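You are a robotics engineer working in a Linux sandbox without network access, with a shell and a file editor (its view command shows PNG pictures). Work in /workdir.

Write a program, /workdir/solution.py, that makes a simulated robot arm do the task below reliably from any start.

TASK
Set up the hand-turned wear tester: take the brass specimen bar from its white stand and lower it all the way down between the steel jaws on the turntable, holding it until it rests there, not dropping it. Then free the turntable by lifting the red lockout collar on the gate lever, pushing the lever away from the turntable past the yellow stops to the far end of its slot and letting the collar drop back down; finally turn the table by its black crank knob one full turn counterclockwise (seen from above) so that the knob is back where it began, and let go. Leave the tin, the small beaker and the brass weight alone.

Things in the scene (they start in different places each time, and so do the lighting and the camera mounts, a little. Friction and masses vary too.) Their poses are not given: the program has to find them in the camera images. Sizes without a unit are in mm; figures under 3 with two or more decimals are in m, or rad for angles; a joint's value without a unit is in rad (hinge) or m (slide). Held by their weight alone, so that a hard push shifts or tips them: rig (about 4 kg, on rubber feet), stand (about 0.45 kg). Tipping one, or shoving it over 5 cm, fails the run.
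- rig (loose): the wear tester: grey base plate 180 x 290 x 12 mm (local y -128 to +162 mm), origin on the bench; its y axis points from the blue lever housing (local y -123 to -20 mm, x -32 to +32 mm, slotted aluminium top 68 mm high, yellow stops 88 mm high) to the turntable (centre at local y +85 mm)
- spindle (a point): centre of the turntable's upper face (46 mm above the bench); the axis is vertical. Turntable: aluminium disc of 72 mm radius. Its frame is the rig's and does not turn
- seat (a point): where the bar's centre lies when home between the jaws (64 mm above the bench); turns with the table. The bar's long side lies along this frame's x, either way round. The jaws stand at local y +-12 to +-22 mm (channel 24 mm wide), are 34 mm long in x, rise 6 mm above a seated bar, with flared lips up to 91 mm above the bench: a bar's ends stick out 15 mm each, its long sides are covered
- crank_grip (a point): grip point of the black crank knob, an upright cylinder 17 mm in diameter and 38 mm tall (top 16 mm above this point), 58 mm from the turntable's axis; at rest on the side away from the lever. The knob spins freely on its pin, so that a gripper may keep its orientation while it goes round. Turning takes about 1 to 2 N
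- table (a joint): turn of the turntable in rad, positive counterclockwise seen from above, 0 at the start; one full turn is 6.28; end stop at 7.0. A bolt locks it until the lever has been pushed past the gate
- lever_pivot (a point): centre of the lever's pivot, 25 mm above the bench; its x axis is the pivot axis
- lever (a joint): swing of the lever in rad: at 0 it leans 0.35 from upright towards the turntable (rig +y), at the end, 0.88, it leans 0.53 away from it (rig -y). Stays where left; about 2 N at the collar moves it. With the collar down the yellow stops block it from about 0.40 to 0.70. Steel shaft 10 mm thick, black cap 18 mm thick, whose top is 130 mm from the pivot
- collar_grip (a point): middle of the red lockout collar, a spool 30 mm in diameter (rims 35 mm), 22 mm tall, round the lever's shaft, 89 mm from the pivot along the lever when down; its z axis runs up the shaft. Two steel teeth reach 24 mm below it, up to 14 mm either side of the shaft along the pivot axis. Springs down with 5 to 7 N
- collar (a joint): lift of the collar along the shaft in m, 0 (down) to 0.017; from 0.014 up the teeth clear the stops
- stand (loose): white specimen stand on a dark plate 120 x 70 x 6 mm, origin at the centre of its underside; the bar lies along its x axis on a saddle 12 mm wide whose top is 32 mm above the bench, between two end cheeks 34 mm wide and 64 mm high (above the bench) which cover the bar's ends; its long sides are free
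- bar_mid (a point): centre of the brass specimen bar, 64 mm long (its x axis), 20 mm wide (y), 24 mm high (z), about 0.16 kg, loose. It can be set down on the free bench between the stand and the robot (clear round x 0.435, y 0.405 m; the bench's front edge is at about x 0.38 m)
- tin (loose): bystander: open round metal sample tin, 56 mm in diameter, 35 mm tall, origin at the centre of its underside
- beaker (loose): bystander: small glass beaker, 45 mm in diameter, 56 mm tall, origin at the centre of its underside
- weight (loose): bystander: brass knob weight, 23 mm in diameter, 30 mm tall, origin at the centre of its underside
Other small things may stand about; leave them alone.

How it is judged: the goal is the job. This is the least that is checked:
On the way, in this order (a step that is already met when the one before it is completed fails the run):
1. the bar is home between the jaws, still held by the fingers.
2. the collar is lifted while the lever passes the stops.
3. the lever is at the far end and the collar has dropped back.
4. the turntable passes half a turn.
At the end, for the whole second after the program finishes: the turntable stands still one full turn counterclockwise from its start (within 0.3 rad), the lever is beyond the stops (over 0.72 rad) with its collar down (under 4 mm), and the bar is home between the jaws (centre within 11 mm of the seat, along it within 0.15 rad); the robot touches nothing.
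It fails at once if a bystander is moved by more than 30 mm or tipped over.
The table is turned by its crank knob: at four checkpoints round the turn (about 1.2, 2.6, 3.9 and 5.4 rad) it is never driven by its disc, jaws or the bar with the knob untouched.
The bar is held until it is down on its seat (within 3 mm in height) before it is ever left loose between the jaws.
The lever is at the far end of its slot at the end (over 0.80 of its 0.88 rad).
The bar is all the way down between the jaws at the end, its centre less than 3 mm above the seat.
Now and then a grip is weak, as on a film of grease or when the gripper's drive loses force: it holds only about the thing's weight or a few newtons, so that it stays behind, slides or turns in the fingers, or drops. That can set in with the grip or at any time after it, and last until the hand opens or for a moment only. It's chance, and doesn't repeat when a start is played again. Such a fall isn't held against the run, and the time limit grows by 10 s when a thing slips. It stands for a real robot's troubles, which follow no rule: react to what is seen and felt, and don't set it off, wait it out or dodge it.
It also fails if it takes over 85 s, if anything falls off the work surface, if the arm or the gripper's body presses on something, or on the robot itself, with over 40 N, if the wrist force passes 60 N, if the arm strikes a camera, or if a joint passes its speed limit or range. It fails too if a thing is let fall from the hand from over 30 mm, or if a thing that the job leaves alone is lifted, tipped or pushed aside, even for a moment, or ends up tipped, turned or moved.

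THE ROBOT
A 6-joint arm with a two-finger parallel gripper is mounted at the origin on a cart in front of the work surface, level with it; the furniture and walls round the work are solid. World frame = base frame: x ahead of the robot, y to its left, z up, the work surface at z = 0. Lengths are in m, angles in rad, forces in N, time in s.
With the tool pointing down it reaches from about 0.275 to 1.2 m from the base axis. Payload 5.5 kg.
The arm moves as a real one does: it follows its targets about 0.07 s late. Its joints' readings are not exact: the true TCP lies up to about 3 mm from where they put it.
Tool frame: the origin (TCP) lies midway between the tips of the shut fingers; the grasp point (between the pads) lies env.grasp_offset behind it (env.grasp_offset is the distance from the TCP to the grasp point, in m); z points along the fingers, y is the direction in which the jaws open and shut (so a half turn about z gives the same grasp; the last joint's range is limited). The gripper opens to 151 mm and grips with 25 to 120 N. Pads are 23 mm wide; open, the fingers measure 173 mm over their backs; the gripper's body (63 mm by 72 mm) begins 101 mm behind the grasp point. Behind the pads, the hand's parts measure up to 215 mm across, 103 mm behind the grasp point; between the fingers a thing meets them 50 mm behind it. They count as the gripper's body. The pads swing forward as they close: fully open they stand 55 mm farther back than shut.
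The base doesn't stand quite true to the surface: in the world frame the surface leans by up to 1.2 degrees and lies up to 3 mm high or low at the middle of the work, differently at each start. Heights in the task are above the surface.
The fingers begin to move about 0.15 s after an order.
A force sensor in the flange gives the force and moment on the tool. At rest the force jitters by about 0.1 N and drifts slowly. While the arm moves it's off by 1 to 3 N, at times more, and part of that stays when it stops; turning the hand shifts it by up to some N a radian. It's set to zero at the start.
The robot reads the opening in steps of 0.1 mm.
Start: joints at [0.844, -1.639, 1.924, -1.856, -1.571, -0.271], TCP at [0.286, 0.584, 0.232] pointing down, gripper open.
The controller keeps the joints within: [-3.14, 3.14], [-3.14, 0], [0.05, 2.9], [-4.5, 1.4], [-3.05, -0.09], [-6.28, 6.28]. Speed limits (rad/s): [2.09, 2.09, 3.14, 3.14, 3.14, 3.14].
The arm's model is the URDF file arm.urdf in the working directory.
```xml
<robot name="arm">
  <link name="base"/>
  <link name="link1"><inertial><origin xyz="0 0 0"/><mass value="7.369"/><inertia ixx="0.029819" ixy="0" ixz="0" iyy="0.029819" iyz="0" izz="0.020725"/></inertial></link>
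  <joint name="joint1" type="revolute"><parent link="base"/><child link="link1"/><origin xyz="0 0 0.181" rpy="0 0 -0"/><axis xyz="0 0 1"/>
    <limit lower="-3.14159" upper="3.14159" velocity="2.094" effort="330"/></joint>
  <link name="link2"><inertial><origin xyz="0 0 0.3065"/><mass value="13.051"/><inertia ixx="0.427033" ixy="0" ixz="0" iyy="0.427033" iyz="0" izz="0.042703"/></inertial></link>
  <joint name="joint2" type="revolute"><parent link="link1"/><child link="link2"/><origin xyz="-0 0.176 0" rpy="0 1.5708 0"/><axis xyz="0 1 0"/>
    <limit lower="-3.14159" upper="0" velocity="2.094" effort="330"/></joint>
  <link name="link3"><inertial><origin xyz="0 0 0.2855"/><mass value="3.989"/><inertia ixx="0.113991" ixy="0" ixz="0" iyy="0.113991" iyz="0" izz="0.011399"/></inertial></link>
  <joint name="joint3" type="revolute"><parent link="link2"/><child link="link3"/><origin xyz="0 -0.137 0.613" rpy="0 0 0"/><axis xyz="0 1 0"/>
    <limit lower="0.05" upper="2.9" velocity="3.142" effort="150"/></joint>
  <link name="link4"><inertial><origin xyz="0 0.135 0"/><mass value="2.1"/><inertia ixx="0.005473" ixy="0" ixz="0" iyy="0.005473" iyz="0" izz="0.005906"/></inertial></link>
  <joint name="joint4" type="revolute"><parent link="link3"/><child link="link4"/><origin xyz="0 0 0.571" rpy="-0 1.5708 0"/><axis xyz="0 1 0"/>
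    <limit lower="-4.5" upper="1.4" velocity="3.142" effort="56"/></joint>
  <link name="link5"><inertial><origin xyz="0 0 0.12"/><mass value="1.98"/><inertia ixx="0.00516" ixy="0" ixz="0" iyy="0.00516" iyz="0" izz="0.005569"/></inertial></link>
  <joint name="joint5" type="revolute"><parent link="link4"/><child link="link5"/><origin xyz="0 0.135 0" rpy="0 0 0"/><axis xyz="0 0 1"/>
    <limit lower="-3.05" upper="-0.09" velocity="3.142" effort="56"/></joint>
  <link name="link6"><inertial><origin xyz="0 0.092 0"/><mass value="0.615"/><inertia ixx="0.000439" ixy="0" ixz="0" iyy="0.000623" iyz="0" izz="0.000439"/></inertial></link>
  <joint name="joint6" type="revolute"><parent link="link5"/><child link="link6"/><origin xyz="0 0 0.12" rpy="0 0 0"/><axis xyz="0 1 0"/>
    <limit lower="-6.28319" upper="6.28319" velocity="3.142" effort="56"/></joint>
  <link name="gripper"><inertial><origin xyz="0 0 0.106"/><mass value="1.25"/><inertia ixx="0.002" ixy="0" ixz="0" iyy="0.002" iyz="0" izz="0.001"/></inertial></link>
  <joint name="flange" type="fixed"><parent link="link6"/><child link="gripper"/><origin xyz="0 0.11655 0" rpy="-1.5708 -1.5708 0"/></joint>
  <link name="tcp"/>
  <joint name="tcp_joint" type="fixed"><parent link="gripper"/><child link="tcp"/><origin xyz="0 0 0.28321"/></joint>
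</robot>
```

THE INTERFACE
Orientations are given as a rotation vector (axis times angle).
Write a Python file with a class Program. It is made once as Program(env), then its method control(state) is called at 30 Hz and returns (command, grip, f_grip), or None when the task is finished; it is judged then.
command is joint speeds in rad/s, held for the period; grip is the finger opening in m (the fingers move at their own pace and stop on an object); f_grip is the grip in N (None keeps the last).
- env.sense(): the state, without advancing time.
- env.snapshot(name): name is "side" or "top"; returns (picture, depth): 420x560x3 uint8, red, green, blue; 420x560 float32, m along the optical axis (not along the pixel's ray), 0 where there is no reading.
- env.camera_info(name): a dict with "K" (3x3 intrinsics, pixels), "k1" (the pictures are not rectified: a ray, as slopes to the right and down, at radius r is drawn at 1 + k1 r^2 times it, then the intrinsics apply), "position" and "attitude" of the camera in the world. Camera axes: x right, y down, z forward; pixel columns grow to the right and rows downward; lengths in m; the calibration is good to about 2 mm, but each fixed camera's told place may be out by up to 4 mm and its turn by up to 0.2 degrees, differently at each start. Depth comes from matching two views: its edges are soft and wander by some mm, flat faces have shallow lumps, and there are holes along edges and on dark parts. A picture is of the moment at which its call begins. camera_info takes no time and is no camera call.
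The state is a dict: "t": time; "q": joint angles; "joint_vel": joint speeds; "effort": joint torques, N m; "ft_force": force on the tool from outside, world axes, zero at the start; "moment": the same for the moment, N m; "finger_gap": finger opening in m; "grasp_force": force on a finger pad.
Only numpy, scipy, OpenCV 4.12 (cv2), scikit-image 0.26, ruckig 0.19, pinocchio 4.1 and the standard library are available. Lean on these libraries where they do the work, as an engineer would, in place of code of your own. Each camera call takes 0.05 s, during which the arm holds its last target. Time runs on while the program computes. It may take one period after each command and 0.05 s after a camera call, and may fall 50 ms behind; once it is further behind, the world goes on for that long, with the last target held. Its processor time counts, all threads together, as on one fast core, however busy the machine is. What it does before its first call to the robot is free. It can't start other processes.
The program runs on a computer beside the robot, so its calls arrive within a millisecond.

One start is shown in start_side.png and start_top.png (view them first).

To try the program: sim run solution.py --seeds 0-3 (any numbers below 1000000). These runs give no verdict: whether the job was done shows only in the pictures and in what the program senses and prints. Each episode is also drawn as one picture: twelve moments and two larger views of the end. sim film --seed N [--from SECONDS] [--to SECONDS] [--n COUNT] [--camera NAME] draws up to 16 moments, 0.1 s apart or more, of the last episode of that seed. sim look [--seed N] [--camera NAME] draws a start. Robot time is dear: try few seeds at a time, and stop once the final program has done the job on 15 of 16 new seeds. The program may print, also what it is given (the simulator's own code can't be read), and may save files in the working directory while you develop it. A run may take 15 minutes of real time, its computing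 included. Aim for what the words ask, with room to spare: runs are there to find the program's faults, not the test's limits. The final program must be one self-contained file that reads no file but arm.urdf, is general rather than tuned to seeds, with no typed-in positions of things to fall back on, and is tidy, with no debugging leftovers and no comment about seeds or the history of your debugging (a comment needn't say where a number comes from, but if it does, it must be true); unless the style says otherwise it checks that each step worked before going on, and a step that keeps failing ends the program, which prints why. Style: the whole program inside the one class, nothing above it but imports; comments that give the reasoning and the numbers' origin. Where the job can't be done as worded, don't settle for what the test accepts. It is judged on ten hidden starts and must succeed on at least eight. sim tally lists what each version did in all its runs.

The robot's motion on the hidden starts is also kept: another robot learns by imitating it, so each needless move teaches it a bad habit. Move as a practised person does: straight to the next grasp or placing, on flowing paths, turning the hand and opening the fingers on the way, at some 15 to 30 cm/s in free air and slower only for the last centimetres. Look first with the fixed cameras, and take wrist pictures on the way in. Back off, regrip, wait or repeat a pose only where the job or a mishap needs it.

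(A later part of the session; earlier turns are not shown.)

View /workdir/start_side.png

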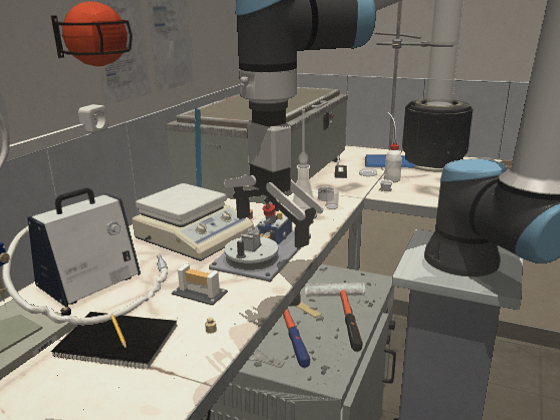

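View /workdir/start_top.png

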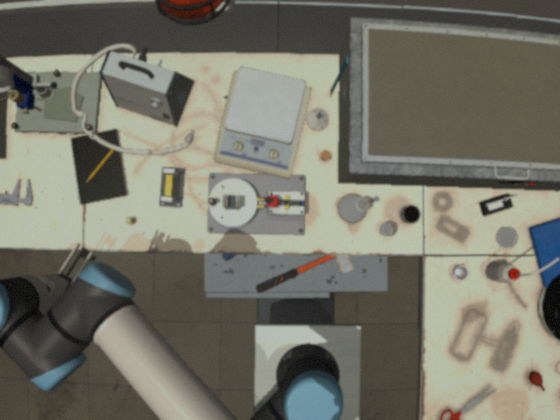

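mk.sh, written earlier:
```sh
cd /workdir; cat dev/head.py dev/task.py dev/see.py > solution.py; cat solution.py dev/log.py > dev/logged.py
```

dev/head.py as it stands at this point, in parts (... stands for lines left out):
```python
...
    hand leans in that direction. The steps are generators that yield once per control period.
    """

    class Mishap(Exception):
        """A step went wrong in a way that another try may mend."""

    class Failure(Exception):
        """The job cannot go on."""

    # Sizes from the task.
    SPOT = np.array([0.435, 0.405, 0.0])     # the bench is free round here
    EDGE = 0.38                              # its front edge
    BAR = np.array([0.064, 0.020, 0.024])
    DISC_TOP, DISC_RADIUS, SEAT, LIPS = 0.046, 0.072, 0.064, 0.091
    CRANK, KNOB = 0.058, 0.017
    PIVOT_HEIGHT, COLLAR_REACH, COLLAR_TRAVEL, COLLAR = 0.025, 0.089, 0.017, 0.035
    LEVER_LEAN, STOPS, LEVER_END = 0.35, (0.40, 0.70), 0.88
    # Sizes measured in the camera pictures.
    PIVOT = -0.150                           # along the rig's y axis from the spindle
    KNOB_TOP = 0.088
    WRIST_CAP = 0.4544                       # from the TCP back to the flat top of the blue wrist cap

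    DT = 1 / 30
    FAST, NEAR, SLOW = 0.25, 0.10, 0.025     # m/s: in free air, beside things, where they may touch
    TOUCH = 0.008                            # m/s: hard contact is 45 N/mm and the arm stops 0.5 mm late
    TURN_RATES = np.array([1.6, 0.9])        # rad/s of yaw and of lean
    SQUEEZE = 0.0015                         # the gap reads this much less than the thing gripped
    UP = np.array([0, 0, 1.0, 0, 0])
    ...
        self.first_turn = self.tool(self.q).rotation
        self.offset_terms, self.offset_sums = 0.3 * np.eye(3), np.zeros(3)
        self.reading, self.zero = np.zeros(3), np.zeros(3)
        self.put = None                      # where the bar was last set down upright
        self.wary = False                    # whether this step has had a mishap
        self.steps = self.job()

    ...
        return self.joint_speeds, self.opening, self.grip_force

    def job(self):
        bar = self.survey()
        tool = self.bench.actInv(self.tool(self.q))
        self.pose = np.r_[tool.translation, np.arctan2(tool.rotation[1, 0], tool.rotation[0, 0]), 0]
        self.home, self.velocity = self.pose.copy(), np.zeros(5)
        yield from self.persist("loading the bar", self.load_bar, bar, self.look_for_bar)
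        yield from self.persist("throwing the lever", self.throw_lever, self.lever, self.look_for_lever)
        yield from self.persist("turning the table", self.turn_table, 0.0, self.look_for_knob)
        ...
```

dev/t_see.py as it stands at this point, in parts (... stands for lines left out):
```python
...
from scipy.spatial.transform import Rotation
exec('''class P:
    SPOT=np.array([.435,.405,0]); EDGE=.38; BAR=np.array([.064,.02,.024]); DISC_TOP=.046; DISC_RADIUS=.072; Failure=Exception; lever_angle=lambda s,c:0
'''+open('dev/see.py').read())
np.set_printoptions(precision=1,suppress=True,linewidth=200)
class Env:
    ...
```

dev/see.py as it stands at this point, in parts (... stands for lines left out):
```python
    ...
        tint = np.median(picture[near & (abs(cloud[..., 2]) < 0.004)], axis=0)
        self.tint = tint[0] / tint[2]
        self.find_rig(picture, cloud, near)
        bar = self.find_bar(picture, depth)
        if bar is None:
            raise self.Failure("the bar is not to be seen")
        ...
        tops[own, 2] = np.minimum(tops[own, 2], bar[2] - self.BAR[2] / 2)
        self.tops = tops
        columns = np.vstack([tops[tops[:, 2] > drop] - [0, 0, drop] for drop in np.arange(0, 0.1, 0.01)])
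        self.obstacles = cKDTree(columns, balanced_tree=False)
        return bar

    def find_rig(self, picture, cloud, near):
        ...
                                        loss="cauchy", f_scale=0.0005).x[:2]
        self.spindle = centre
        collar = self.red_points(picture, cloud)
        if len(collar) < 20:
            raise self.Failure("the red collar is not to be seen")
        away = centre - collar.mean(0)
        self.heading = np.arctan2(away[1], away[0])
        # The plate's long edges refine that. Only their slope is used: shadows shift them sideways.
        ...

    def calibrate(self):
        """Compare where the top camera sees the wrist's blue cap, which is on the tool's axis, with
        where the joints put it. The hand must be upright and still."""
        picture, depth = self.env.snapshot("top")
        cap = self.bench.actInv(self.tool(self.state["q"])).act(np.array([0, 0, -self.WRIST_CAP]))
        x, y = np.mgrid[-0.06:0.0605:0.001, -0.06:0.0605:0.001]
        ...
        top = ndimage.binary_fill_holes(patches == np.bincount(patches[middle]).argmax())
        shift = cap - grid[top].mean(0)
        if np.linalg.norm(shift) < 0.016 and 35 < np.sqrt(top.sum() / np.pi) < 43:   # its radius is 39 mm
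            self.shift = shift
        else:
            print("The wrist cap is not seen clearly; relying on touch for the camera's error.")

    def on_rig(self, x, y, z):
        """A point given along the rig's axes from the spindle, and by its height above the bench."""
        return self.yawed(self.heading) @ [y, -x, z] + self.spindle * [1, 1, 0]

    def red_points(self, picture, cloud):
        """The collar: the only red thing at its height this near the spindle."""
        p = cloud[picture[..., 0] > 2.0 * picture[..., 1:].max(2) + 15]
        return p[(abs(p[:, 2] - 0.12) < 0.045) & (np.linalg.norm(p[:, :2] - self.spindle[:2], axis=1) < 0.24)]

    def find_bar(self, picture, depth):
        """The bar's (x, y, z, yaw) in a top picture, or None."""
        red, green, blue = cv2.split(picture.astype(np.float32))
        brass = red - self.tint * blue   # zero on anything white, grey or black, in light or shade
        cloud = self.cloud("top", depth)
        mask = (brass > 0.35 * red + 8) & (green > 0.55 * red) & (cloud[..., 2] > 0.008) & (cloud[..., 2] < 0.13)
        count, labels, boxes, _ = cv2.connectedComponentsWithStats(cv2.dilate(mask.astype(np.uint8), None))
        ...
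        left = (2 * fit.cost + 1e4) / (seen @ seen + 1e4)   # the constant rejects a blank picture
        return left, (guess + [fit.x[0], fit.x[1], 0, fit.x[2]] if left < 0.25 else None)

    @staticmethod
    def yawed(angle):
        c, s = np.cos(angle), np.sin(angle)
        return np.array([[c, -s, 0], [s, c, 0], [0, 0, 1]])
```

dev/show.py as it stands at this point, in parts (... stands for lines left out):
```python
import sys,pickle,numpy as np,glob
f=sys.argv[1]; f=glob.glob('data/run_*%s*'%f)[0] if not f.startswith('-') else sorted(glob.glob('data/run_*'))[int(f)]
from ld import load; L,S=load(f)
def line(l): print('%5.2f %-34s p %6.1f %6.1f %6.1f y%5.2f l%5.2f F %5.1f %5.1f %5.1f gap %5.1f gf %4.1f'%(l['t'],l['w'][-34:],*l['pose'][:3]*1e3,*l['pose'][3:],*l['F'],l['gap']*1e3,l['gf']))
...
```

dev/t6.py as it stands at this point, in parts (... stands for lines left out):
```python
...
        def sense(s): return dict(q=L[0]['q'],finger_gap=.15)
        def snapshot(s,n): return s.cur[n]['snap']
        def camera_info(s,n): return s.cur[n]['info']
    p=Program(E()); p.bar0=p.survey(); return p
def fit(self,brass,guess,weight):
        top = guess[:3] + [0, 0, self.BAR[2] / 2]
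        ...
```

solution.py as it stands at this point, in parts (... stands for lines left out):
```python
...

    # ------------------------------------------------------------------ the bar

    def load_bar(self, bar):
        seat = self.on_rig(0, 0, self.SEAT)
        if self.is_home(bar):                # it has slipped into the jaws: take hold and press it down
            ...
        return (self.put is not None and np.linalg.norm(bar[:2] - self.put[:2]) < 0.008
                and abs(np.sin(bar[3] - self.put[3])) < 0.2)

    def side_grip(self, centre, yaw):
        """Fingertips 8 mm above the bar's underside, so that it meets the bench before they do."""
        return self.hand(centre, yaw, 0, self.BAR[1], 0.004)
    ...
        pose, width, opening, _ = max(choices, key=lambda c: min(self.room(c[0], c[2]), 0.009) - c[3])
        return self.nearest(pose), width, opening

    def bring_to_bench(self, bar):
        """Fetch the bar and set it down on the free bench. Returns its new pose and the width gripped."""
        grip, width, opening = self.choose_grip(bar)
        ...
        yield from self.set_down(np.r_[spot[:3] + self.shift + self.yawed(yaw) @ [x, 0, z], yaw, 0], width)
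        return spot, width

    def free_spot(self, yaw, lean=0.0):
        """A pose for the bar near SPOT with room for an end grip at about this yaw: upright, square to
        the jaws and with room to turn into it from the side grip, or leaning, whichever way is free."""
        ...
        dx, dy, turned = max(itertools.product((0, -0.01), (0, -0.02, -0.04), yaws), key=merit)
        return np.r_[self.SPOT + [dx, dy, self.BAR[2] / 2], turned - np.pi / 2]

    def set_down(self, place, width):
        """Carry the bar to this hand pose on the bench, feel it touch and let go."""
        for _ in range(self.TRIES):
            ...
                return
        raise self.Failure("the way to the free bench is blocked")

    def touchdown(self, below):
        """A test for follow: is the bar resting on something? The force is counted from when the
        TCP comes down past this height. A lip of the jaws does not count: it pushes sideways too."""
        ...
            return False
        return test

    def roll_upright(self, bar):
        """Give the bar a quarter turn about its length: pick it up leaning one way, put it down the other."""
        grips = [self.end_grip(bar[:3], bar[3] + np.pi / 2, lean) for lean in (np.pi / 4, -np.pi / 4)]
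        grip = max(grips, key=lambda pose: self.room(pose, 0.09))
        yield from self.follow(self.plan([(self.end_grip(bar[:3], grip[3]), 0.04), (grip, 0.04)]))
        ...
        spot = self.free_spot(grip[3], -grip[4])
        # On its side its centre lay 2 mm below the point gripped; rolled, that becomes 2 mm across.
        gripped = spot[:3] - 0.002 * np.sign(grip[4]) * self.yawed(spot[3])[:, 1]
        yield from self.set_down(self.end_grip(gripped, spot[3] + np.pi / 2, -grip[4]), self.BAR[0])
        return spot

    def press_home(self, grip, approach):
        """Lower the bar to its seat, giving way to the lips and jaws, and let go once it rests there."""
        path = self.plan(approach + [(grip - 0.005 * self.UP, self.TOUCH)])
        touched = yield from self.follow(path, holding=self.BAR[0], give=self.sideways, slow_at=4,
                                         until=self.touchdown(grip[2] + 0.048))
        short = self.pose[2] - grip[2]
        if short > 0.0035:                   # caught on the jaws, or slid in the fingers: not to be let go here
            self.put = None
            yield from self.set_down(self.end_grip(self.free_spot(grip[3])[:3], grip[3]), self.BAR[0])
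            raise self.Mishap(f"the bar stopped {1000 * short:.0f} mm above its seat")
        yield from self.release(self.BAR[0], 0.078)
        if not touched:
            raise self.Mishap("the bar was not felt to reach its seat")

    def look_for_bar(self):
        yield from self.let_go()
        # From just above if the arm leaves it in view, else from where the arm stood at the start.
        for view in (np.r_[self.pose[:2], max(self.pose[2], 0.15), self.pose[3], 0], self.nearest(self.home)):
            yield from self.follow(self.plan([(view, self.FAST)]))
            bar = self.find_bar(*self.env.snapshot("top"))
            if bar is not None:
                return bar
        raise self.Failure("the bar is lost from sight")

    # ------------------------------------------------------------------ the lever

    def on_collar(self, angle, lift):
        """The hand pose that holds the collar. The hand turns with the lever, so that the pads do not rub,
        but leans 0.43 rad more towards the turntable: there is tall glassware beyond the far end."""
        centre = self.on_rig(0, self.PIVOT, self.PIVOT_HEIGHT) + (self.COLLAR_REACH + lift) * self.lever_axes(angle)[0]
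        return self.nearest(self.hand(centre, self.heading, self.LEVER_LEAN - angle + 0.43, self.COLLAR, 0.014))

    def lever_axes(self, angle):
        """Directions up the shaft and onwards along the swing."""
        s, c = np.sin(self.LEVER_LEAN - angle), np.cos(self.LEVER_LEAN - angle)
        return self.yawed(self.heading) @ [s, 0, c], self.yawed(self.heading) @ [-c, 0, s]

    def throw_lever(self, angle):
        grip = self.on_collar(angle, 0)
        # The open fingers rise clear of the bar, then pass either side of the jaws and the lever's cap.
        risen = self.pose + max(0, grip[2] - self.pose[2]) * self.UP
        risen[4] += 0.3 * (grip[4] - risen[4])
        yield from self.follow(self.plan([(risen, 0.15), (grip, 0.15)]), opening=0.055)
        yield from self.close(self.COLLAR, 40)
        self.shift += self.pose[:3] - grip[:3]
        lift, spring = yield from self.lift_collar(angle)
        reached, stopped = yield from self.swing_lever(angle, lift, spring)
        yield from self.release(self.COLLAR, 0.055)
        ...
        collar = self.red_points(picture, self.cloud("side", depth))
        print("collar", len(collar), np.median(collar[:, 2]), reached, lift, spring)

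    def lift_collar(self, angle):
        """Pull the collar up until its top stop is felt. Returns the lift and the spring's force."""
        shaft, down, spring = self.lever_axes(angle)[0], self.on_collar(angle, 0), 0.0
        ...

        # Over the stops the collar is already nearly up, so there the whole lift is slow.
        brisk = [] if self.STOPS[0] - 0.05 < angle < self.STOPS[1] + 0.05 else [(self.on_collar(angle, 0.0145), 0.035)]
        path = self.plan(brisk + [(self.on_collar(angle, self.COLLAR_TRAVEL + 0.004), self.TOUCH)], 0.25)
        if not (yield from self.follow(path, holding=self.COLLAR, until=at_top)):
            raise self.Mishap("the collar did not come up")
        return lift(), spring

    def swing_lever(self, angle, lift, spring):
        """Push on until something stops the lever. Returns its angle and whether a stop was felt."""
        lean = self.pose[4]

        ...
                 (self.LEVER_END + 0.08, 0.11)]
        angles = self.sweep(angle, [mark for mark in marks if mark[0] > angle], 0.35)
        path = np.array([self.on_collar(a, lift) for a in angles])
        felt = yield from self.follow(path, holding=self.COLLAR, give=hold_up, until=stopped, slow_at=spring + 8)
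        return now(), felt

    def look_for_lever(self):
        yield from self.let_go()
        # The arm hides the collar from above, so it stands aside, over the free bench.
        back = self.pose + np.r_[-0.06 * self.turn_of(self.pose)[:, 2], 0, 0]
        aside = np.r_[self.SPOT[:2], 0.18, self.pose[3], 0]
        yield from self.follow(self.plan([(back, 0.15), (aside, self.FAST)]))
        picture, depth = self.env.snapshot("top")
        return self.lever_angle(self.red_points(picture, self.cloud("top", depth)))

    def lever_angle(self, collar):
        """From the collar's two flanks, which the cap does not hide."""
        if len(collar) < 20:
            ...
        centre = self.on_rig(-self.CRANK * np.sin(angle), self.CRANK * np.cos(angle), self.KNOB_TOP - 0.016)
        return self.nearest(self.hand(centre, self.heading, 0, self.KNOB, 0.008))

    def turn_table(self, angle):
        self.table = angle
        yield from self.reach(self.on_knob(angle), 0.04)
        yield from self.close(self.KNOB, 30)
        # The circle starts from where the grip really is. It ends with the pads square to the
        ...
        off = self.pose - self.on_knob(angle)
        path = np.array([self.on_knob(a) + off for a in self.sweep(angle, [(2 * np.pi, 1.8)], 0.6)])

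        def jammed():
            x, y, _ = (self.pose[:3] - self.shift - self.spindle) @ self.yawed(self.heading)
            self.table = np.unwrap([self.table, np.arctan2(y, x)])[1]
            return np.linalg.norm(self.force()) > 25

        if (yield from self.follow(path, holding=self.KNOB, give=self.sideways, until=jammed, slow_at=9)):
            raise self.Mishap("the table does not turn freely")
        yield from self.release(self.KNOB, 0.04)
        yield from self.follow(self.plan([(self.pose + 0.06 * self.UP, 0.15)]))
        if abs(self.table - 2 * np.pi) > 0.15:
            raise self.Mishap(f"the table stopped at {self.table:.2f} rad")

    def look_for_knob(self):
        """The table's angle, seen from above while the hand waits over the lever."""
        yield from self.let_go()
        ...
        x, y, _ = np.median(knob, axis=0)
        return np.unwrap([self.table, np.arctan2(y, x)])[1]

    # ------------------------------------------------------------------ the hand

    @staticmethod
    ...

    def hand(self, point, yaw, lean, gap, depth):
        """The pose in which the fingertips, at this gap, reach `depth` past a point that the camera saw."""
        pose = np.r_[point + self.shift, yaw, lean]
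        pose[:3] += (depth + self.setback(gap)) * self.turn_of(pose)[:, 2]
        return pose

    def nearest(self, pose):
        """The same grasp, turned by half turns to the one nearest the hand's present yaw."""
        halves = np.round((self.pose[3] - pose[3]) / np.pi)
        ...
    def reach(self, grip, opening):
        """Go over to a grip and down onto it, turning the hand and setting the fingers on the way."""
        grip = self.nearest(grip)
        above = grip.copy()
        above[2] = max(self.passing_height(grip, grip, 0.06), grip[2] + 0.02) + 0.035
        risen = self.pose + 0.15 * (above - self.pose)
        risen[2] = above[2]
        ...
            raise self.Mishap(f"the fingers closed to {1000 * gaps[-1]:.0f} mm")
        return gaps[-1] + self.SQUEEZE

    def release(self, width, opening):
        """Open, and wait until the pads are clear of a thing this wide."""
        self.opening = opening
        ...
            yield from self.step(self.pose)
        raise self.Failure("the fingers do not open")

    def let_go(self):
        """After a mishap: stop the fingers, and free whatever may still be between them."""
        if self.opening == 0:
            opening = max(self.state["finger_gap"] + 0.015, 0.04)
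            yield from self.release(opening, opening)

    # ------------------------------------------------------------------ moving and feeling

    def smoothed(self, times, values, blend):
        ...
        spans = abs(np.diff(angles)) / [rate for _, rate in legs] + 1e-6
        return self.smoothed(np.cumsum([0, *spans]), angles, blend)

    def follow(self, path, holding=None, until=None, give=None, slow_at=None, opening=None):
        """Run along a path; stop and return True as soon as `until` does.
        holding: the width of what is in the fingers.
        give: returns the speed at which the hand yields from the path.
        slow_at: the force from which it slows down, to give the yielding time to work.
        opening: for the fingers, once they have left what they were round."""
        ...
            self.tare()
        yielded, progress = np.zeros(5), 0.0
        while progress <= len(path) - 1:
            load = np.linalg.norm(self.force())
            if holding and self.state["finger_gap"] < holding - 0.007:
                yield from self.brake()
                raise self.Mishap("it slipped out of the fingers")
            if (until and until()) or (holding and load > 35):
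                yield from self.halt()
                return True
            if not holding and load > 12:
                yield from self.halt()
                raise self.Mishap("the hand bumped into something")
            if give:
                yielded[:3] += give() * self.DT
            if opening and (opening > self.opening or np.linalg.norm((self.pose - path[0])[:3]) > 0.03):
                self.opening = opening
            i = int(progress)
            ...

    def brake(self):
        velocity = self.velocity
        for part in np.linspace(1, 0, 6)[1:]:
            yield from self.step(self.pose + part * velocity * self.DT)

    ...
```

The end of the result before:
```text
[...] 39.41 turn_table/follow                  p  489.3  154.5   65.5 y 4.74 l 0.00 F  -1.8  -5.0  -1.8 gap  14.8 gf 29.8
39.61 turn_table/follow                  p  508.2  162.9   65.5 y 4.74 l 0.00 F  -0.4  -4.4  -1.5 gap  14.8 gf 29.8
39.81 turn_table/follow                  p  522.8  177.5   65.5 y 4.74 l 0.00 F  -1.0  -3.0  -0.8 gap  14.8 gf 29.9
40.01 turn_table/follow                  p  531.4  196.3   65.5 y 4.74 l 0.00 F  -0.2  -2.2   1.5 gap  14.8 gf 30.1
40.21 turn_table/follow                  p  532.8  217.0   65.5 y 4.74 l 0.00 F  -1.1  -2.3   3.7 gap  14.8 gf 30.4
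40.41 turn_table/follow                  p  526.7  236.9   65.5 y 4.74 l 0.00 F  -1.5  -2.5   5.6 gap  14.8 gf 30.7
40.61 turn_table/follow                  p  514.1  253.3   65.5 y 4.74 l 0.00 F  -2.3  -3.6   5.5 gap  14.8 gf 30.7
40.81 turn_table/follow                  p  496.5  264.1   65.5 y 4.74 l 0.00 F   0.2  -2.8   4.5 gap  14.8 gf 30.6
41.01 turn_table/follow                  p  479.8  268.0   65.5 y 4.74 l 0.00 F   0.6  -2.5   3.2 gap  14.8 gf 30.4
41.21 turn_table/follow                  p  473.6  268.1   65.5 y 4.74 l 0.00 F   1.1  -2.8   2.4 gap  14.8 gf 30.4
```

```bash
cd /workdir; python3 - <<'E'
def sub(t,a,b):
    assert t.count(a)==1,(t.count(a),a); return t.replace(a,b)
def cut(t,a,b,new):
    i=t.index(a); j=t.index(b,i); return t[:i]+new+t[j:]
h=open('dev/head.py').read()
h=cut(h,'    class Mishap','    class Failure','''    class Mishap(Exception):
        """A step went wrong, but the thing is still between the fingers: grip it afresh."""

    class Lost(Mishap):
        """A step went wrong and the thing must be looked for."""

''')
h=sub(h,"    PIVOT = -0.150                           # along the rig's y axis from the spindle\n    KNOB_TOP = 0.088\n","    PIVOT = -0.145                           # along the rig's y axis from the spindle\n    KNOB_TOP = 0.088\n    LEDGE = 0.0035                           # flat top of a jaw, between the channel and the lip\n")
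h=sub(h,"# Sizes measured in the camera pictures.","# Sizes that the task does not give, measured with the cameras and by touch.")
h=sub(h,"[1.6, 0.9]","[2.0, 0.9]"); h=sub(h,"TRIES = 4","TRIES = 5")
h=sub(h,"        self.put = None                      # where the bar was last set down upright\n","        self.calibrated = False\n        self.ready = False                   # whether the bar is known to stand upright on the free bench\n        self.table = 0.0\n")
h=cut(h,"        bar = self.survey()","        tool = self.bench","        self.survey()\n")
h=h[:h.index('        yield from self.persist("loading')]+'''        yield from self.persist("loading the bar", self.load_bar, self.look_for_bar)
        yield from self.persist("throwing the lever", self.throw_lever, self.look_for_lever)
        yield from self.persist("turning the table", self.turn_table, self.look_for_knob)
        print(f"Done in {self.state['t']:.1f} s.")

    def persist(self, name, step, look_again):
        """Do a step; after a mishap, let go and go on from how things now lie."""
        self.wary = False
        for tries_left in reversed(range(self.TRIES)):
            try:
                return (yield from step())
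            except self.Mishap as mishap:
                print(f"{self.state['t']:.1f} s, {name}: {mishap}.")
                self.wary = True
                yield from self.let_go()
                if not tries_left:
                    raise self.Failure(f"{name} failed {self.TRIES} times, last because {mishap}")
                if isinstance(mishap, self.Lost):
                    yield from look_again()

'''
open('dev/head.py','w').write(h)

t=open('dev/task.py').read()
t=cut(t,'    def load_bar','    def side_grip','''    def load_bar(self):
        seat = self.on_rig(0, 0, self.SEAT)
        if self.is_home(self.bar):           # it has slipped into the jaws: take hold and press it down
            yield from self.reach(self.end_grip(seat, self.heading), 0.09)
            yield from self.close(self.BAR[0], 40)
            yield from self.press_home(self.pose.copy(), [])
            return
        centred = False                      # whether the fingers, not the camera, have put the bar where it is
        if self.ready:
            yield from self.reach(self.end_grip(self.bar[:3], self.bar[3] + np.pi / 2), 0.09)
        else:
            width = yield from self.bring_to_bench()
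            if width > self.BAR[0] / 2:      # fetched by its ends, which tells nothing of how it lies
                width = yield from self.bring_to_bench()
            centred = width < self.BAR[1:].mean()
            if not centred:                  # a fall has left it on its side, too wide for the jaws
                yield from self.roll_upright()
            self.ready = True
            # Opened to 90 mm the fingers clear the bar's corners, so the hand turns where it is.
            yield from self.follow(self.plan([(self.end_grip(self.bar[:3], self.bar[3] + np.pi / 2), 0.04)]))
        yield from self.close(self.BAR[0], 40)
        # Once both grips have centred the bar on the hand, any offset seen between them is the camera's
        # error. Otherwise it may be the bar's own, which matters only on the way into the jaws.
        off = self.sight_gripped_bar()
        if centred:
            self.shift, self.bar[:3], off = self.shift - off, self.bar[:3] + off, 0
        grip = self.nearest(self.end_grip(seat - off, self.heading))
        mouth = grip + (self.LIPS - self.SEAT + self.BAR[2] / 2) * self.UP   # underside level with the lips
        above = mouth + 0.028 * self.UP
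        # It climbs on the way, and is at full height before it comes over the knob.
        lifted = self.pose + 0.25 * (above - self.pose)
        lifted[2] = above[2]
        yield from self.press_home(grip, [(lifted, self.FAST), (above, self.FAST), (mouth + 0.003 * self.UP, self.NEAR)])

    def is_home(self, bar):
        return (np.linalg.norm(bar[:2] - self.spindle[:2]) < 0.018 and abs(bar[2] - self.SEAT) < 0.01
                and abs(np.cos(bar[3] - self.heading)) < 0.2)

''')
t=cut(t,'    def bring_to_bench','    def free_spot','''    def bring_to_bench(self):
        """Fetch the bar and set it down on the free bench. Returns the width gripped."""
        grip, width, opening = self.choose_grip(self.bar)
        yield from self.reach(grip, opening)
        by_ends = width > self.BAR[0] / 2
        width = yield from self.close(width, 25, nudge=self.calibrate())
        # Where the hand is on the bar; along the tool's y axis the grip has centred it.
        x, _, z = (self.pose[:3] - self.shift - self.bar[:3]) @ self.yawed(grip[3])
        spot = self.free_spot(grip[3] if by_ends else grip[3] + np.pi / 2)
        yaw = spot[3] + np.pi / 2 if by_ends else spot[3]
        yield from self.set_down(np.r_[spot[:3] + self.shift + self.yawed(yaw) @ [x, 0, z], yaw, 0], width)
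        self.bar = spot
        return width

''')
t=cut(t,'    def set_down','    def touchdown','''    def carry(self, path, width, from_rest, **how):
        """Follow a path with the bar. If the grip goes weak just as the bar leaves its support, put it
        back before it can fall. Later on there is nowhere better to go than onwards."""
        start = self.pose.copy()
        try:
            return (yield from self.follow(path, holding=width, firm_for=0.015 if from_rest else 0, **how))
        except self.Lost:
            raise
        except self.Mishap:
            yield from self.follow(self.plan([(start, 0.018)], 0.2), holding=width, until=self.touchdown(np.inf))
            raise

    def set_down(self, place, width, from_rest=True):
        """Carry the bar to this hand pose on the bench, feel it touch and let go."""
        for attempt in range(self.TRIES):
            lifted, above = self.pose.copy(), place.copy()
            lifted[2] = above[2] = max(place[2] + self.passing_height(self.pose, place, 0.04) + 0.02,
                                       self.pose[2] + 0.025)
            # The last 15 mm are slow because a bar that has slid in the fingers lands early.
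            path = self.plan([(lifted, 0.15), (above, self.FAST), (place + 0.018 * self.UP, 0.15),
                              (place + 0.002 * self.UP, self.SLOW), (place - 0.008 * self.UP, self.TOUCH)])
            landed = yield from self.carry(path, width, from_rest and not attempt, until=self.touchdown(place[2] + 0.022))
            if self.pose[2] < place[2] + 0.025:   # any higher it has brushed something: go over that
                yield from self.release(width, 0.09)
                if not landed:
                    raise self.Lost("the bar was not felt to touch the bench")
                return
        raise self.Failure("the way to the free bench is blocked")

''')
t=sub(t,'def roll_upright(self, bar):','def roll_upright(self):')
t=sub(t,"        grips = [self.end_grip(bar[:3], bar[3] + np.pi / 2, lean)","        bar = self.bar\n        grips = [self.end_grip(bar[:3], bar[3] + np.pi / 2, lean)")
t=sub(t,"self.BAR[0])\n        return spot\n","self.BAR[0])\n        self.bar = spot\n")
t=cut(t,'    def press_home','    # ------------------------------------------------------------------ the lever','''    def press_home(self, grip, approach):
        """Lower the bar to its seat, giving way to the lips and jaws, and let go once it rests there."""
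        across, sidestep = np.r_[self.yawed(self.heading)[:, 0], 0, 0], 0.0
        for _ in range(self.TRIES):
            legs = approach + [(grip + 0.002 * self.UP, self.SLOW)] if approach else []
            touched = yield from self.carry(self.plan(legs + [(grip - 0.005 * self.UP, self.TOUCH)]), self.BAR[0],
                                            bool(approach) and not sidestep, give=self.sideways, slow_at=4,
                                            until=self.touchdown(grip[2] + 0.048))
            # The jaws' tops are 30 mm above the seat. Well below that only the seat can stop the bar,
            # though it does so early if the bar has slid down in the fingers.
            short = self.pose[2] - grip[2]
            if short < 0.022:
                self.bar, self.ready = np.r_[self.on_rig(0, 0, self.SEAT), self.heading + np.pi / 2], False
                if not touched:
                    raise self.Mishap("the bar was not felt to reach its seat")
                return (yield from self.release(self.BAR[0], 0.078))
            if short > 0.05:
                break
            # It stands on a jaw. Go on the way a lip has led it, or else the way the jaw's edge pushes;
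            # if that was wrong, try the other side.
            led = (self.pose - grip) @ across
            if abs(led) > 0.0007:
                sidestep = (self.LEDGE + 0.0015) * np.sign(led)
            else:
                sidestep = -2 * sidestep or np.copysign(self.LEDGE, self.force() @ across[:3])
            eased = self.pose + 0.002 * self.UP
            approach = [(eased, self.SLOW), (eased + sidestep * across, self.SLOW)]
            grip = grip + (led + sidestep) * across
        self.ready = False
        yield from self.set_down(self.end_grip(self.free_spot(grip[3])[:3], grip[3]), self.BAR[0], from_rest=False)
        raise self.Lost("the bar does not go between the jaws")

    def look_for_bar(self):
        """From just above if the arm leaves all of it in view, else from where the arm stood at the start."""
        above = np.r_[self.pose[:2], max(self.pose[2], 0.15), self.pose[3], 0]
        for view, misfit in ((above, 0.05), (self.nearest(self.home), 0.3)):
            yield from self.follow(self.plan([(view, self.FAST)]))
            bar = self.find_bar(*self.env.snapshot("top"), misfit)
            if bar is not None:
                # If it merely stayed behind it is still upright: rolling over moves it by 22 mm.
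                self.ready &= np.linalg.norm(bar[:2] - self.bar[:2]) < 0.008 and abs(np.sin(bar[3] - self.bar[3])) < 0.2
                self.bar = bar
                return
        raise self.Failure("the bar is lost from sight")

''')
t=cut(t,'    def throw_lever','    def lift_collar','''    def throw_lever(self):
        grip = self.on_collar(self.lever, 0)
        if self.pose[2] < self.LIPS and not self.wary:
            # The open fingers rise clear of the bar, then pass either side of the jaws and the lever's cap.
            via = np.r_[self.pose[:2], grip[2:4], 0.3 * grip[4]]
        else:
            via = self.backed_off(grip, min(0.06, np.linalg.norm((grip - self.pose)[:3]) / 3))
        yield from self.follow(self.plan([(via, self.FAST), (grip, 0.06 if self.wary else 0.15)]), opening=0.055)
        yield from self.close(self.COLLAR, 40)
        self.shift += self.pose[:3] - grip[:3]
        lift, spring = yield from self.lift_collar(self.lever)
        stopped = yield from self.swing_lever(self.lever, lift, spring)
        if not stopped or self.lever < self.LEVER_END - 0.06:
            raise self.Mishap(f"the lever was not felt to reach the far end (at {self.lever:.2f} rad)")
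        yield from self.release(self.COLLAR, 0.055)
        # The side camera sees the collar between the fingers. Lifted, it would stand 15 mm higher.
        picture, depth = self.env.snapshot("side")
        heights = self.red_points(picture, self.cloud("side", depth))[:, 2]
        down = self.PIVOT_HEIGHT + self.COLLAR_REACH * np.cos(self.LEVER_END - self.LEVER_LEAN)
        if len(heights) > 10 and np.median(heights) > down + 0.011:
            raise self.Lost("the collar has not dropped back")

''')
t=sub(t,"self.COLLAR_TRAVEL + 0.004","self.COLLAR_TRAVEL + 0.005")
t=sub(t,"holding=self.COLLAR, until=at_top","holding=self.COLLAR, firm_for=np.inf, until=at_top")
t=sub(t,"Returns its angle and whether a stop was felt.","Returns whether a stop was felt.")
t=sub(t,"""        felt = yield from self.follow(path, holding=self.COLLAR, give=hold_up, until=stopped, slow_at=spring + 8)
        return now(), felt
""","""        try:
            return (yield from self.follow(path, holding=self.COLLAR, firm_for=np.inf, give=hold_up,
                                           slow_at=spring + 8, until=stopped))
        finally:
            self.lever = min(now(), self.LEVER_END)
""")
t=cut(t,"    def look_for_lever","    def lever_angle",'''    def look_for_lever(self):
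        """The arm hides the collar from above, so it stands aside, over the free bench."""
        aside = np.r_[self.SPOT[:2], 0.18, self.pose[3], 0]
        yield from self.follow(self.plan([(self.backed_off(self.pose, 0.06), 0.15), (aside, self.FAST)]), opening=0.055)
        picture, depth = self.env.snapshot("top")
        self.lever = self.lever_angle(self.red_points(picture, self.cloud("top", depth)))

''')
t=sub(t,"    def turn_table(self, angle):\n        self.table = angle\n","    def turn_table(self):\n        angle = self.table\n")
t=cut(t,"        def jammed","    def look_for_knob",'''        try:
            if (yield from self.follow(path, holding=self.KNOB, firm_for=np.inf, give=self.sideways, slow_at=9,
                                       until=lambda: np.linalg.norm(self.force()) > 25)):
                raise self.Lost("the table does not turn freely")
        finally:
            turned = [self.bearing(pose[:3] - self.shift) for pose in (*path[:self.progress + 1], self.pose)]
            self.table = np.unwrap([angle, *turned])[-1]
        if abs(self.table - 2 * np.pi) > 0.15:
            raise self.Lost(f"the table stopped at {self.table:.2f} rad")
        yield from self.release(self.KNOB, 0.04)
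        yield from self.follow(self.plan([(self.pose + 0.06 * self.UP, 0.15)]))

''')
t=cut(t,"        try:\n            if (yield from self.follow(path, holding=self.KNOB","        if abs(self.table",'''        def jammed():
            self.track_table(self.pose[:3] - self.shift)
            return np.linalg.norm(self.force()) > 25

        if (yield from self.follow(path, holding=self.KNOB, firm_for=np.inf, give=self.sideways, slow_at=9, until=jammed)):
            raise self.Lost("the table does not turn freely")
''')
t=cut(t,"    def look_for_knob","    # ------------------------------------------------------------------ the hand",'''    def track_table(self, knob):
        """Update the table's angle from a place of the knob, counting whole turns."""
        x, y, _ = (knob - self.spindle) @ self.yawed(self.heading)
        self.table = np.unwrap([self.table, np.arctan2(y, x)])[1]

    def look_for_knob(self):
        """From above, while the hand waits over the lever. Only the knob is this high on its circle."""
        aside = np.r_[self.on_rig(0, self.PIVOT, 0.19), self.pose[3:]]
        yield from self.follow(self.plan([(np.r_[self.pose[:2], 0.16, self.pose[3:]], 0.15), (aside, self.FAST)]))
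        p = self.cloud("top", self.env.snapshot("top")[1])
        radius = np.linalg.norm(p[..., :2] - self.spindle[:2], axis=2)
        knob = p[(abs(radius - self.CRANK) < 0.014) & (abs(p[..., 2] - self.KNOB_TOP) < 0.015)]
        if len(knob) < 6:
            raise self.Failure("the crank knob is not to be seen")
        self.track_table(np.median(knob, axis=0))

''')
t=cut(t,'''        pose = np.r_[point + self.shift, yaw, lean]''','    def nearest','''        return self.backed_off(np.r_[point + self.shift, yaw, lean], -depth - self.setback(gap))

    def backed_off(self, pose, distance):
        return pose - np.r_[distance * self.turn_of(pose)[:, 2], 0, 0]

''')
t=sub(t,'''        above = grip.copy()
        above[2] = max(self.passing_height(grip, grip''','''        if np.all(abs(grip - self.pose) < [0.012, 0.012, 0.025, 0.2, 0.1]):   # the fingers are still round it
            return (yield from self.follow(self.plan([(grip, self.SLOW)], 0.2)))
        above = grip.copy()
        above[2] = max(self.passing_height(grip, grip''')
t=cut(t,'    def close','    def release','''    def close(self, width, force, nudge=np.zeros(3)):
        """Grip something this wide, check that it is there and return its width. `nudge` is a last
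        small move of the hand, made while the fingers get going."""
        self.grip_force = force
        self.tare()
        jaws, gaps = self.turn_of(self.pose)[:, 1], [self.state["finger_gap"]] * 2
        shares = iter(np.hanning(9)[1:-1] / np.hanning(9).sum())
        self.opening = min(self.opening, width + 0.01)
        while self.opening > 0 or np.ptp(gaps[-3:]) > 0.0002:
            self.opening = self.opening - 0.001 if self.opening > width - 0.006 else 0.0
            move = next(shares, 0) * nudge + self.yielding(jaws) * self.DT
            # The last millimetres are slow. If one pad touches first, the hand gives way as fast as
            # that pad closes, so it centres itself instead of dragging the rig.
            push = self.force() @ jaws
            if abs(push) > 3 and gaps[-1] > width - 0.001:
                move += np.sign(push) * min(gaps[-2] - gaps[-1], 0.0015) / 2 * jaws
            yield from self.step(self.pose + np.r_[move, 0, 0])
            gaps.append(self.state["finger_gap"])
        # The pads sink in by about 0.5 mm at 8 N and 1.5 mm at 25 N.
        gripped = gaps[-1] + min(self.state["grasp_force"], 25) * 0.00006
        if abs(gripped - width) > 0.005:
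            raise self.Lost(f"the fingers closed to {1000 * gaps[-1]:.0f} mm")
        return gripped

''')
t=cut(t,'    def let_go','    # ------------------------------------------------------------------ moving','''    def let_go(self):
        """After a mishap: free whatever may still be between the fingers."""
        if self.opening == 0:
            gap = self.state["finger_gap"]
            yield from self.release(gap, max(gap + 0.02, 0.04))

''')
t=sub(t,"holding=None, until=None,","holding=None, firm_for=0, until=None,")
t=sub(t,"        give: returns","        firm_for: the distance from the start within which a weak grip is a mishap.\n        give: returns")
t=sub(t,'''                raise self.Mishap("it slipped out of the fingers")
''','''                raise self.Lost("it slipped out of the fingers")
            if gone < firm_for and self.state["grasp_force"] < 0.5 * self.grip_force:
                yield from self.brake()
                raise self.Mishap("the grip went weak")
''')
t=sub(t,"            load = np.linalg.norm(self.force())\n","            load, gone = np.linalg.norm(self.force()), np.linalg.norm((self.pose - path[0])[:3])\n")
t=sub(t,"np.linalg.norm((self.pose - path[0])[:3]) > 0.03","gone > 0.03")
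t=sub(t,'self.Mishap("the hand bumped','self.Lost("the hand bumped')
t=sub(t,"np.linspace(1, 0, 6)","np.linspace(1, 0, 5)")
open('dev/task.py','w').write(t)
h=open('dev/head.py').read(); h=cut(h,"    SQUEEZE","    UP =",""); open('dev/head.py','w').write(h)

s=open('dev/see.py').read()
s=sub(s,"bar = self.find_bar(picture, depth)","self.bar = bar = self.find_bar(picture, depth, 0.3)")
s=sub(s,"balanced_tree=False)\n        return bar\n","balanced_tree=False)\n")
s=sub(s,"""where the joints put it. The hand must be upright and still.\"\"\"
""","""where the joints put it. Done once, with the hand upright and still; it finds the camera's
        error to about 1 mm in height and 3 mm sideways. Returns the change in `shift`.\"\"\"
        if self.calibrated:
            return np.zeros(3)
        self.calibrated = True
""")
s=sub(s,'''            self.shift = shift
        else:
            print("The wrist cap is not seen clearly; relying on touch for the camera's error.")
''','''            self.shift = shift
        else:
            print("The wrist cap is not seen clearly; going on without it.")
        return self.shift.copy()

    def sight_gripped_bar(self):
        """How far from the hand's axis the top camera sees the bar that is held by its ends."""
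        brass = self.brass(self.env.snapshot("top")[0])
        expected = np.r_[self.pose[:2] - self.shift[:2], self.BAR[2] / 2, self.pose[3] + np.pi / 2]
        bar = expected
        for _ in range(2):
            misfit, bar = self.fit_bar(brass, bar, gripped=True)
        off = (bar - expected)[:3]
        if misfit > 0.15 or np.linalg.norm(off) > 0.009:
            print("The bar is not seen clearly in the grip; relying on the lips to guide it.")
            return np.zeros(3)
        return off
''')
s=sub(s,"        if len(collar) < 20:\n            raise self.Failure(\"the red collar is not to be seen\")\n","        if len(collar) < 20:\n            raise self.Failure(\"the red collar is not to be seen\")\n")
s=cut(s,"    def find_bar","    @staticmethod\n    def yawed",'''    def brass(self, picture):
        """Yellowness: zero on anything white, grey or black, in light or in shade."""
        return (picture[..., 0] - self.tint * picture[..., 2]).astype(np.float32)

    def find_bar(self, picture, depth, worst_misfit):
        """The bar's (x, y, z, yaw) in a top picture, or None."""
        brass, cloud = self.brass(picture), self.cloud("top", depth)
        red, green = picture[..., 0], picture[..., 1]
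        mask = (brass > 0.35 * red + 8) & (green > 0.55 * red) & (cloud[..., 2] > 0.008) & (cloud[..., 2] < 0.13)
        count, labels, boxes, _ = cv2.connectedComponentsWithStats(cv2.dilate(mask.astype(np.uint8), None))
        fits = [(worst_misfit, None)]
        for label in range(1, count):
            if not 120 < boxes[label, cv2.CC_STAT_AREA] < 700:   # the bar's top covers about 170 pixels
                continue
            p = cloud[mask & (labels == label)]
            spread, axes = np.linalg.eigh(np.cov(p[:, :2].T))
            if spread[1] < 0.012 ** 2 or np.linalg.norm(p.mean(0) - self.SPOT) > 0.5:
                continue
            # Depth is only good to a few mm, so a height near that of a known support is taken to be it.
            height = max(np.percentile(p[:, 2], 70) - self.BAR[2] / 2, self.BAR[2] / 2)
            for known in (self.BAR[2] / 2, self.SADDLE + self.BAR[2] / 2, self.SEAT):
                height = known if abs(height - known) < 0.0045 else height
            fits.append(self.fit_bar(brass, np.r_[p[:, :2].mean(0), height, np.arctan2(axes[1, 1], axes[0, 1])]))
        return min(fits, key=lambda fit: fit[0])[1]

    def fit_bar(self, brass, guess, gripped=False):
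        """Fit the blurred outline of the bar's top face, and of the darker side that the camera also
        sees, to the brass image. Returns (the share left unexplained, the pose). When the bar is
        gripped its yaw is known, and the hand hides all but the strip nearest the camera."""
        top = guess[:3] + [0, 0, self.BAR[2] / 2]
        sight = self.cameras["top"]["at"] - top
        foot = sight * [1, 1, 0] / sight[2] * self.BAR[2]   # where the underside appears, at the top's level
        across = np.arange(0.005 if gripped else -0.028, 0.029, 0.002) * np.copysign(1, foot @ self.yawed(guess[3])[:, 1])
        x, y = np.meshgrid(np.arange(-0.048, 0.049, 0.002), across)
        grid = np.dstack([x, y, 0 * x]) @ self.yawed(guess[3]).T
        seen, grid = np.maximum(self.sample(brass, top + grid).ravel(), 0), grid.reshape(-1, 3)

        def moved(u):
            return np.r_[u[:2], 0, 0 if gripped else u[2]]

        def misfit(u):
            faces = []
            for part in (0, 0.5, 1):
                p = (grid - moved(u)[:3] - part * foot) @ self.yawed(guess[3] + moved(u)[3])
                faces.append(special.ndtr((self.BAR[:2] / 2 - abs(p[:, :2])) / 0.0025).prod(1))   # 2.5 mm of blur
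            basis = np.c_[faces[0], np.max(faces, 0) - faces[0]]
            return basis @ nnls(basis, seen)[0] - seen

        scales = [0.003, 0.003] if gripped else [0.003, 0.003, 0.1]
        fit = least_squares(misfit, np.zeros(len(scales)), x_scale=scales, max_nfev=10, ftol=1e-3)
        return (2 * fit.cost + 1e3) / (seen @ seen + 1e3), guess + moved(fit.x)   # the constant rejects a blank

''')
open('dev/see.py','w').write(s)
h=open('dev/head.py').read(); h=sub(h,"    BAR = np.array([0.064, 0.020, 0.024])\n","    BAR, SADDLE = np.array([0.064, 0.020, 0.024]), 0.032\n"); open('dev/head.py','w').write(h)
E
sed -i "s/; p.bar0=p.survey()/; p.survey()/" dev/t6.py; sh dev/mk.sh; cat > dev/t8.py <<'E'
import sys; sys.path.insert(0,'dev')
from t6 import *
for t,truth in (('713180',(-4.3,-1.6)),('371618',(-1.9,4.)),('772353',(2.9,1.1))):
    L,S=load(glob.glob('data/run_*%s*'%t)[0]); p=mk(S,L); s=[s for s in S if s['name']=='top'][-3]
    l=min(L,key=lambda l:abs(l['t']-s['t'])); p.env.cur['top']=s; p.pose=l['pose']; p.shift=l['shift']
    print(truth,((p.shift-p.sight_gripped_bar())@p.yawed(p.heading))*1e3,p.bar*1e3,p.lever,p.choose_grip(p.bar),p.room(p.side_grip(p.bar[:3],p.bar[3]),.05))
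E
python3 dev/t8.py; sim run dev/logged.py --seeds 1-4; for i in 1 2 ; do python3 dev/show.py -$i; echo; done
```

```text
(-4.3, -1.6) [-4.6 -2.9  3.1] [  555.6   427.2    44.  -2907.3] 0.121609986720834 (array([ 0.6,  0.4,  0. ,  0.2, -0. ]), np.float64(0.022), 0.05) 0.014972512216668897
(-1.9, 4.0) [-1.6  6.   1.6] [ 560.3  422.6   44.  2858.1] 0.1596563946559803 (array([0.6, 0.4, 0. , 2.9, 0. ]), np.float64(0.022), 0.05) 0.014857152504291041
(2.9, 1.1) [3.7 2.9 2.3] [ 534.2  408.7   44.  2934.7] 0.06911323960880378 (array([0.5, 0.4, 0. , 2.9, 0. ]), np.float64(0.022), 0.05) 0.015288756324743422
seed 1: ran (26.93 s, 0.15 s of it while the program computed)
  peaks (forces smoothed over 0.04 s; joint_speed as a share of its limit): {'wrist_N': 14.37, 'joint_speed': 0.63}
  printed:
    460349
    Done in 25.5 s.
    shift [ 0.8 -4.8  3.1] lever 0.88 spindle [0.494 0.243 0.046] 1.42
seed 2: ran (26.95 s, 0.13 s of it while the program computed)
  peaks (forces smoothed over 0.04 s; joint_speed as a share of its limit): {'wrist_N': 16.59, 'joint_speed': 0.63}
  printed:
    111458
    Done in 25.6 s.
    shift [-4.5 -0.8  1.7] lever 0.88 spindle [0.505 0.212 0.046] 1.4
seed 3: ran (26.42 s, 0.13 s of it while the program computed)
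  peaks (forces smoothed over 0.04 s; joint_speed as a share of its limit): {'wrist_N': 20.54, 'joint_speed': 0.63}
  printed:
    366514
    Done in 25.0 s.
    shift [-1.2  3.3  1.9] lever 0.88 spindle [0.476 0.206 0.046] 1.6
seed 4: ran (29.09 s, 0.14 s of it while the program computed)
  peaks (forces smoothed over 0.04 s; joint_speed as a share of its limit): {'wrist_N': 26.8, 'joint_speed': 0.63}
  printed:
    062481
    The bar is not seen clearly in the grip; relying on the lips to guide it.
    Done in 27.7 s.
    shift [4.6 0.8 6.7] lever 0.88 spindle [0.533 0.221 0.046] 1.39
seed 1 drawn, picture: /workdir/pics/film_19_1.png
seed 2 drawn, picture: /workdir/pics/film_19_2.png
seed 3 drawn, picture: /workdir/pics/film_19_3.png
seed 4 drawn, picture: /workdir/pics/film_19_4.png
4 run
pk  3  2.64 ad_bar/bring_to_bench/reach/follow p  554.9  412.2   39.4 y-0.20 l 0.00 F  -0.7   0.4   0.4 gap  50.0 gf  0.0
pk  7  3.39 load_bar/bring_to_bench/close      p  559.1  413.1   46.0 y-0.20 l 0.00 F  -0.4  -0.5   2.2 gap  18.4 gf 25.1
pk  4  5.99 ing_to_bench/set_down/carry/follow p  429.2  385.9   12.8 y-0.19 l 0.00 F   0.0  -0.4   3.8 gap  18.4 gf 25.4
pk 13  6.06 o_bench/set_down/carry/follow/halt p  429.2  385.9   13.3 y-0.19 l 0.00 F  -1.7  -0.6  13.0 gap  18.4 gf 26.6
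pk  4  6.29 ar/bring_to_bench/set_down/release p  429.2  385.9   13.3 y-0.19 l 0.00 F   0.6  -0.0   1.9 gap  24.8 gf  0.0
pk  2  7.53 load_bar/follow                    p  429.2  385.9    5.9 y 1.39 l 0.00 F   0.7   0.3   0.2 gap  90.0 gf  0.0
pk 10  8.16 load_bar/close                     p  428.8  386.0    5.9 y 1.39 l 0.00 F   1.5  -0.3   2.9 gap  62.6 gf 42.3
pk  5 10.31 load_bar/press_home/carry/follow   p  536.9  221.4   86.9 y 1.39 l 0.00 F  -0.7   1.5  -0.4 gap  62.5 gf 43.2
pk 21 10.38 d_bar/press_home/carry/follow/halt p  536.9  221.4   88.6 y 1.39 l 0.00 F  -5.4   1.1  20.7 gap  62.5 gf 45.0
pk 12 10.97 load_bar/press_home/carry/follow   p  537.5  224.7   87.0 y 1.39 l 0.00 F  -3.2  -8.2   8.0 gap  62.5 gf 43.9
pk 33 11.04 d_bar/press_home/carry/follow/halt p  537.5  224.7   88.1 y 1.39 l 0.00 F -11.5 -11.2  29.4 gap  62.5 gf 45.8
pk 22 13.28 load_bar/press_home/carry/follow   p  536.1  217.2   58.2 y 1.39 l 0.00 F  -0.6   2.1  -0.2 gap  62.5 gf 43.2
pk 11 13.34 d_bar/press_home/carry/follow/halt p  536.1  217.2   58.7 y 1.39 l 0.00 F  -2.9   2.2  10.6 gap  62.5 gf 44.2
pk  4 13.57 load_bar/press_home/release        p  536.1  217.2   58.7 y 1.39 l 0.00 F  -0.6   2.1   1.3 gap  68.9 gf  0.0
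pk  3 15.11 throw_lever/follow                 p  512.5   91.7  105.3 y 1.39 l 0.69 F  -0.4  -1.4  -1.0 gap  55.0 gf  0.0
pk 12 15.81 throw_lever/close                  p  512.9   91.6  105.3 y 1.39 l 0.69 F  -3.2   4.4   9.0 gap  31.5 gf 39.3
pk 10 16.88 throw_lever/lift_collar/follow     p  513.8   96.5  123.4 y 1.39 l 0.69 F   2.2  -1.2  -8.0 gap  31.4 gf 40.9
pk 16 16.94 hrow_lever/lift_collar/follow/halt p  513.8   96.3  122.9 y 1.39 l 0.69 F   3.6  -3.6 -14.9 gap  31.3 gf 41.6
pk 12 19.18 throw_lever/swing_lever/follow     p  500.9   24.3  107.2 y 1.39 l-0.13 F   3.9  11.1  -2.5 gap  31.3 gf 42.6
pk 14 19.24 hrow_lever/swing_lever/follow/halt p  501.0   24.9  107.6 y 1.39 l-0.13 F   3.2  13.6   0.3 gap  31.3 gf 42.8
pk 16 19.48 throw_lever/release                p  501.0   24.9  107.6 y 1.39 l-0.13 F   0.0   1.3   0.5 gap  37.6 gf  0.0
pk  3 21.56 turn_table/reach/follow            p  548.0  278.3   70.2 y 1.39 l 0.00 F  -0.6   0.1  -0.1 gap  40.0 gf  0.0
pk  6 22.23 turn_table/close                   p  548.0  278.3   70.2 y 1.39 l 0.00 F  -0.7  -0.6   4.0 gap  14.8 gf 29.6
pk 14 26.59 turn_table/follow                  p  545.2  279.1   70.2 y 1.39 l 0.00 F   1.0  -2.6   2.0 gap  14.7 gf 30.3
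pk  7 26.82 turn_table/release                 p  545.2  279.1   70.2 y 1.39 l 0.00 F   0.3  -0.0  -0.5 gap  21.1 gf  0.0
pk  2 27.66 turn_table/follow                  p  545.2  279.1  130.2 y 1.39 l 0.00 F  -0.5  -0.1   0.6 gap  40.0 gf  0.0

pk  3  2.60 ad_bar/bring_to_bench/reach/follow p  534.2  408.7   39.4 y-0.21 l 0.00 F  -0.1   0.3  -0.8 gap  50.0 gf  0.0
pk  5  3.35 load_bar/bring_to_bench/close      p  536.0  412.4   41.3 y-0.21 l 0.00 F  -0.3  -0.4   2.4 gap  18.5 gf 25.0
pk  2  5.82 ing_to_bench/set_down/carry/follow p  426.9  368.7    8.2 y 0.03 l 0.00 F   1.3  -1.0   0.9 gap  18.5 gf 24.9
pk 12  5.88 o_bench/set_down/carry/follow/halt p  426.9  368.7    8.8 y 0.03 l 0.00 F  -1.2  -1.0  12.0 gap  18.5 gf 26.4
pk  3  6.12 ar/bring_to_bench/set_down/release p  426.9  368.7    8.8 y 0.03 l 0.00 F   0.6  -0.9   2.5 gap  24.8 gf  0.0
pk  2  7.35 load_bar/follow                    p  426.9  368.7    1.2 y 1.60 l 0.00 F  -0.7  -0.9   0.0 gap  90.0 gf  0.0
pk  9  7.98 load_bar/close                     p  426.9  368.7    1.2 y 1.60 l 0.00 F  -0.6  -0.1   5.1 gap  62.7 gf 42.2
pk  8 10.97 load_bar/press_home/carry/follow   p  473.8  209.6   59.1 y 1.60 l 0.00 F  -0.8   1.8  -1.1 gap  61.9 gf 50.3
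pk 28 11.03 d_bar/press_home/carry/follow/halt p  473.8  209.6   60.8 y 1.60 l 0.00 F  -5.2   1.4  27.2 gap  62.0 gf 52.7
pk  7 11.27 load_bar/press_home/release        p  473.8  209.6   60.8 y 1.60 l 0.00 F  -1.1   1.6   0.3 gap  68.3 gf  0.0
pk  2 12.83 throw_lever/follow                 p  477.8   78.9  100.3 y 1.60 l 0.71 F  -0.3   0.0   0.6 gap  55.0 gf  0.0
pk 18 13.53 throw_lever/close                  p  479.3   78.9  100.3 y 1.60 l 0.71 F  -7.3   5.8  13.8 gap  31.6 gf 38.6
pk 16 14.63 throw_lever/lift_collar/follow     p  479.1   84.2  118.6 y 1.60 l 0.71 F   3.2  -3.1  -8.1 gap  31.4 gf 40.9
pk 18 14.70 hrow_lever/lift_collar/follow/halt p  479.1   84.1  118.1 y 1.60 l 0.71 F   5.9  -5.0 -15.9 gap  31.3 gf 41.7
pk 14 16.77 throw_lever/swing_lever/follow     p  481.7   11.2  102.8 y 1.60 l-0.11 F  -1.2   9.7  -3.1 gap  31.3 gf 42.9
pk 13 16.83 hrow_lever/swing_lever/follow/halt p  481.6   11.8  103.2 y 1.60 l-0.10 F  -2.0  13.1  -0.4 gap  31.3 gf 43.2
pk 16 17.07 throw_lever/release                p  481.6   11.8  103.2 y 1.60 l-0.10 F   0.3   0.6   0.1 gap  37.7 gf  0.0
pk  4 19.18 turn_table/reach/follow            p  473.4  267.6   65.5 y 1.60 l 0.00 F  -0.5  -0.6  -0.6 gap  40.0 gf  0.0
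pk  6 19.85 turn_table/close                   p  473.4  267.6   65.5 y 1.60 l 0.00 F  -0.6  -0.6   4.0 gap  14.8 gf 29.5
pk 10 23.92 turn_table/follow                  p  472.7  267.7   65.5 y 1.60 l 0.00 F   1.2  -1.3   2.4 gap  14.8 gf 30.3
pk  7 24.15 turn_table/release                 p  472.7  267.7   65.5 y 1.60 l 0.00 F   0.1   0.3   0.0 gap  21.1 gf  0.0
pk  2 24.98 turn_table/follow                  p  472.7  267.7  125.5 y 1.60 l 0.00 F   0.2   0.5  -0.3 gap  40.0 gf  0.0
```

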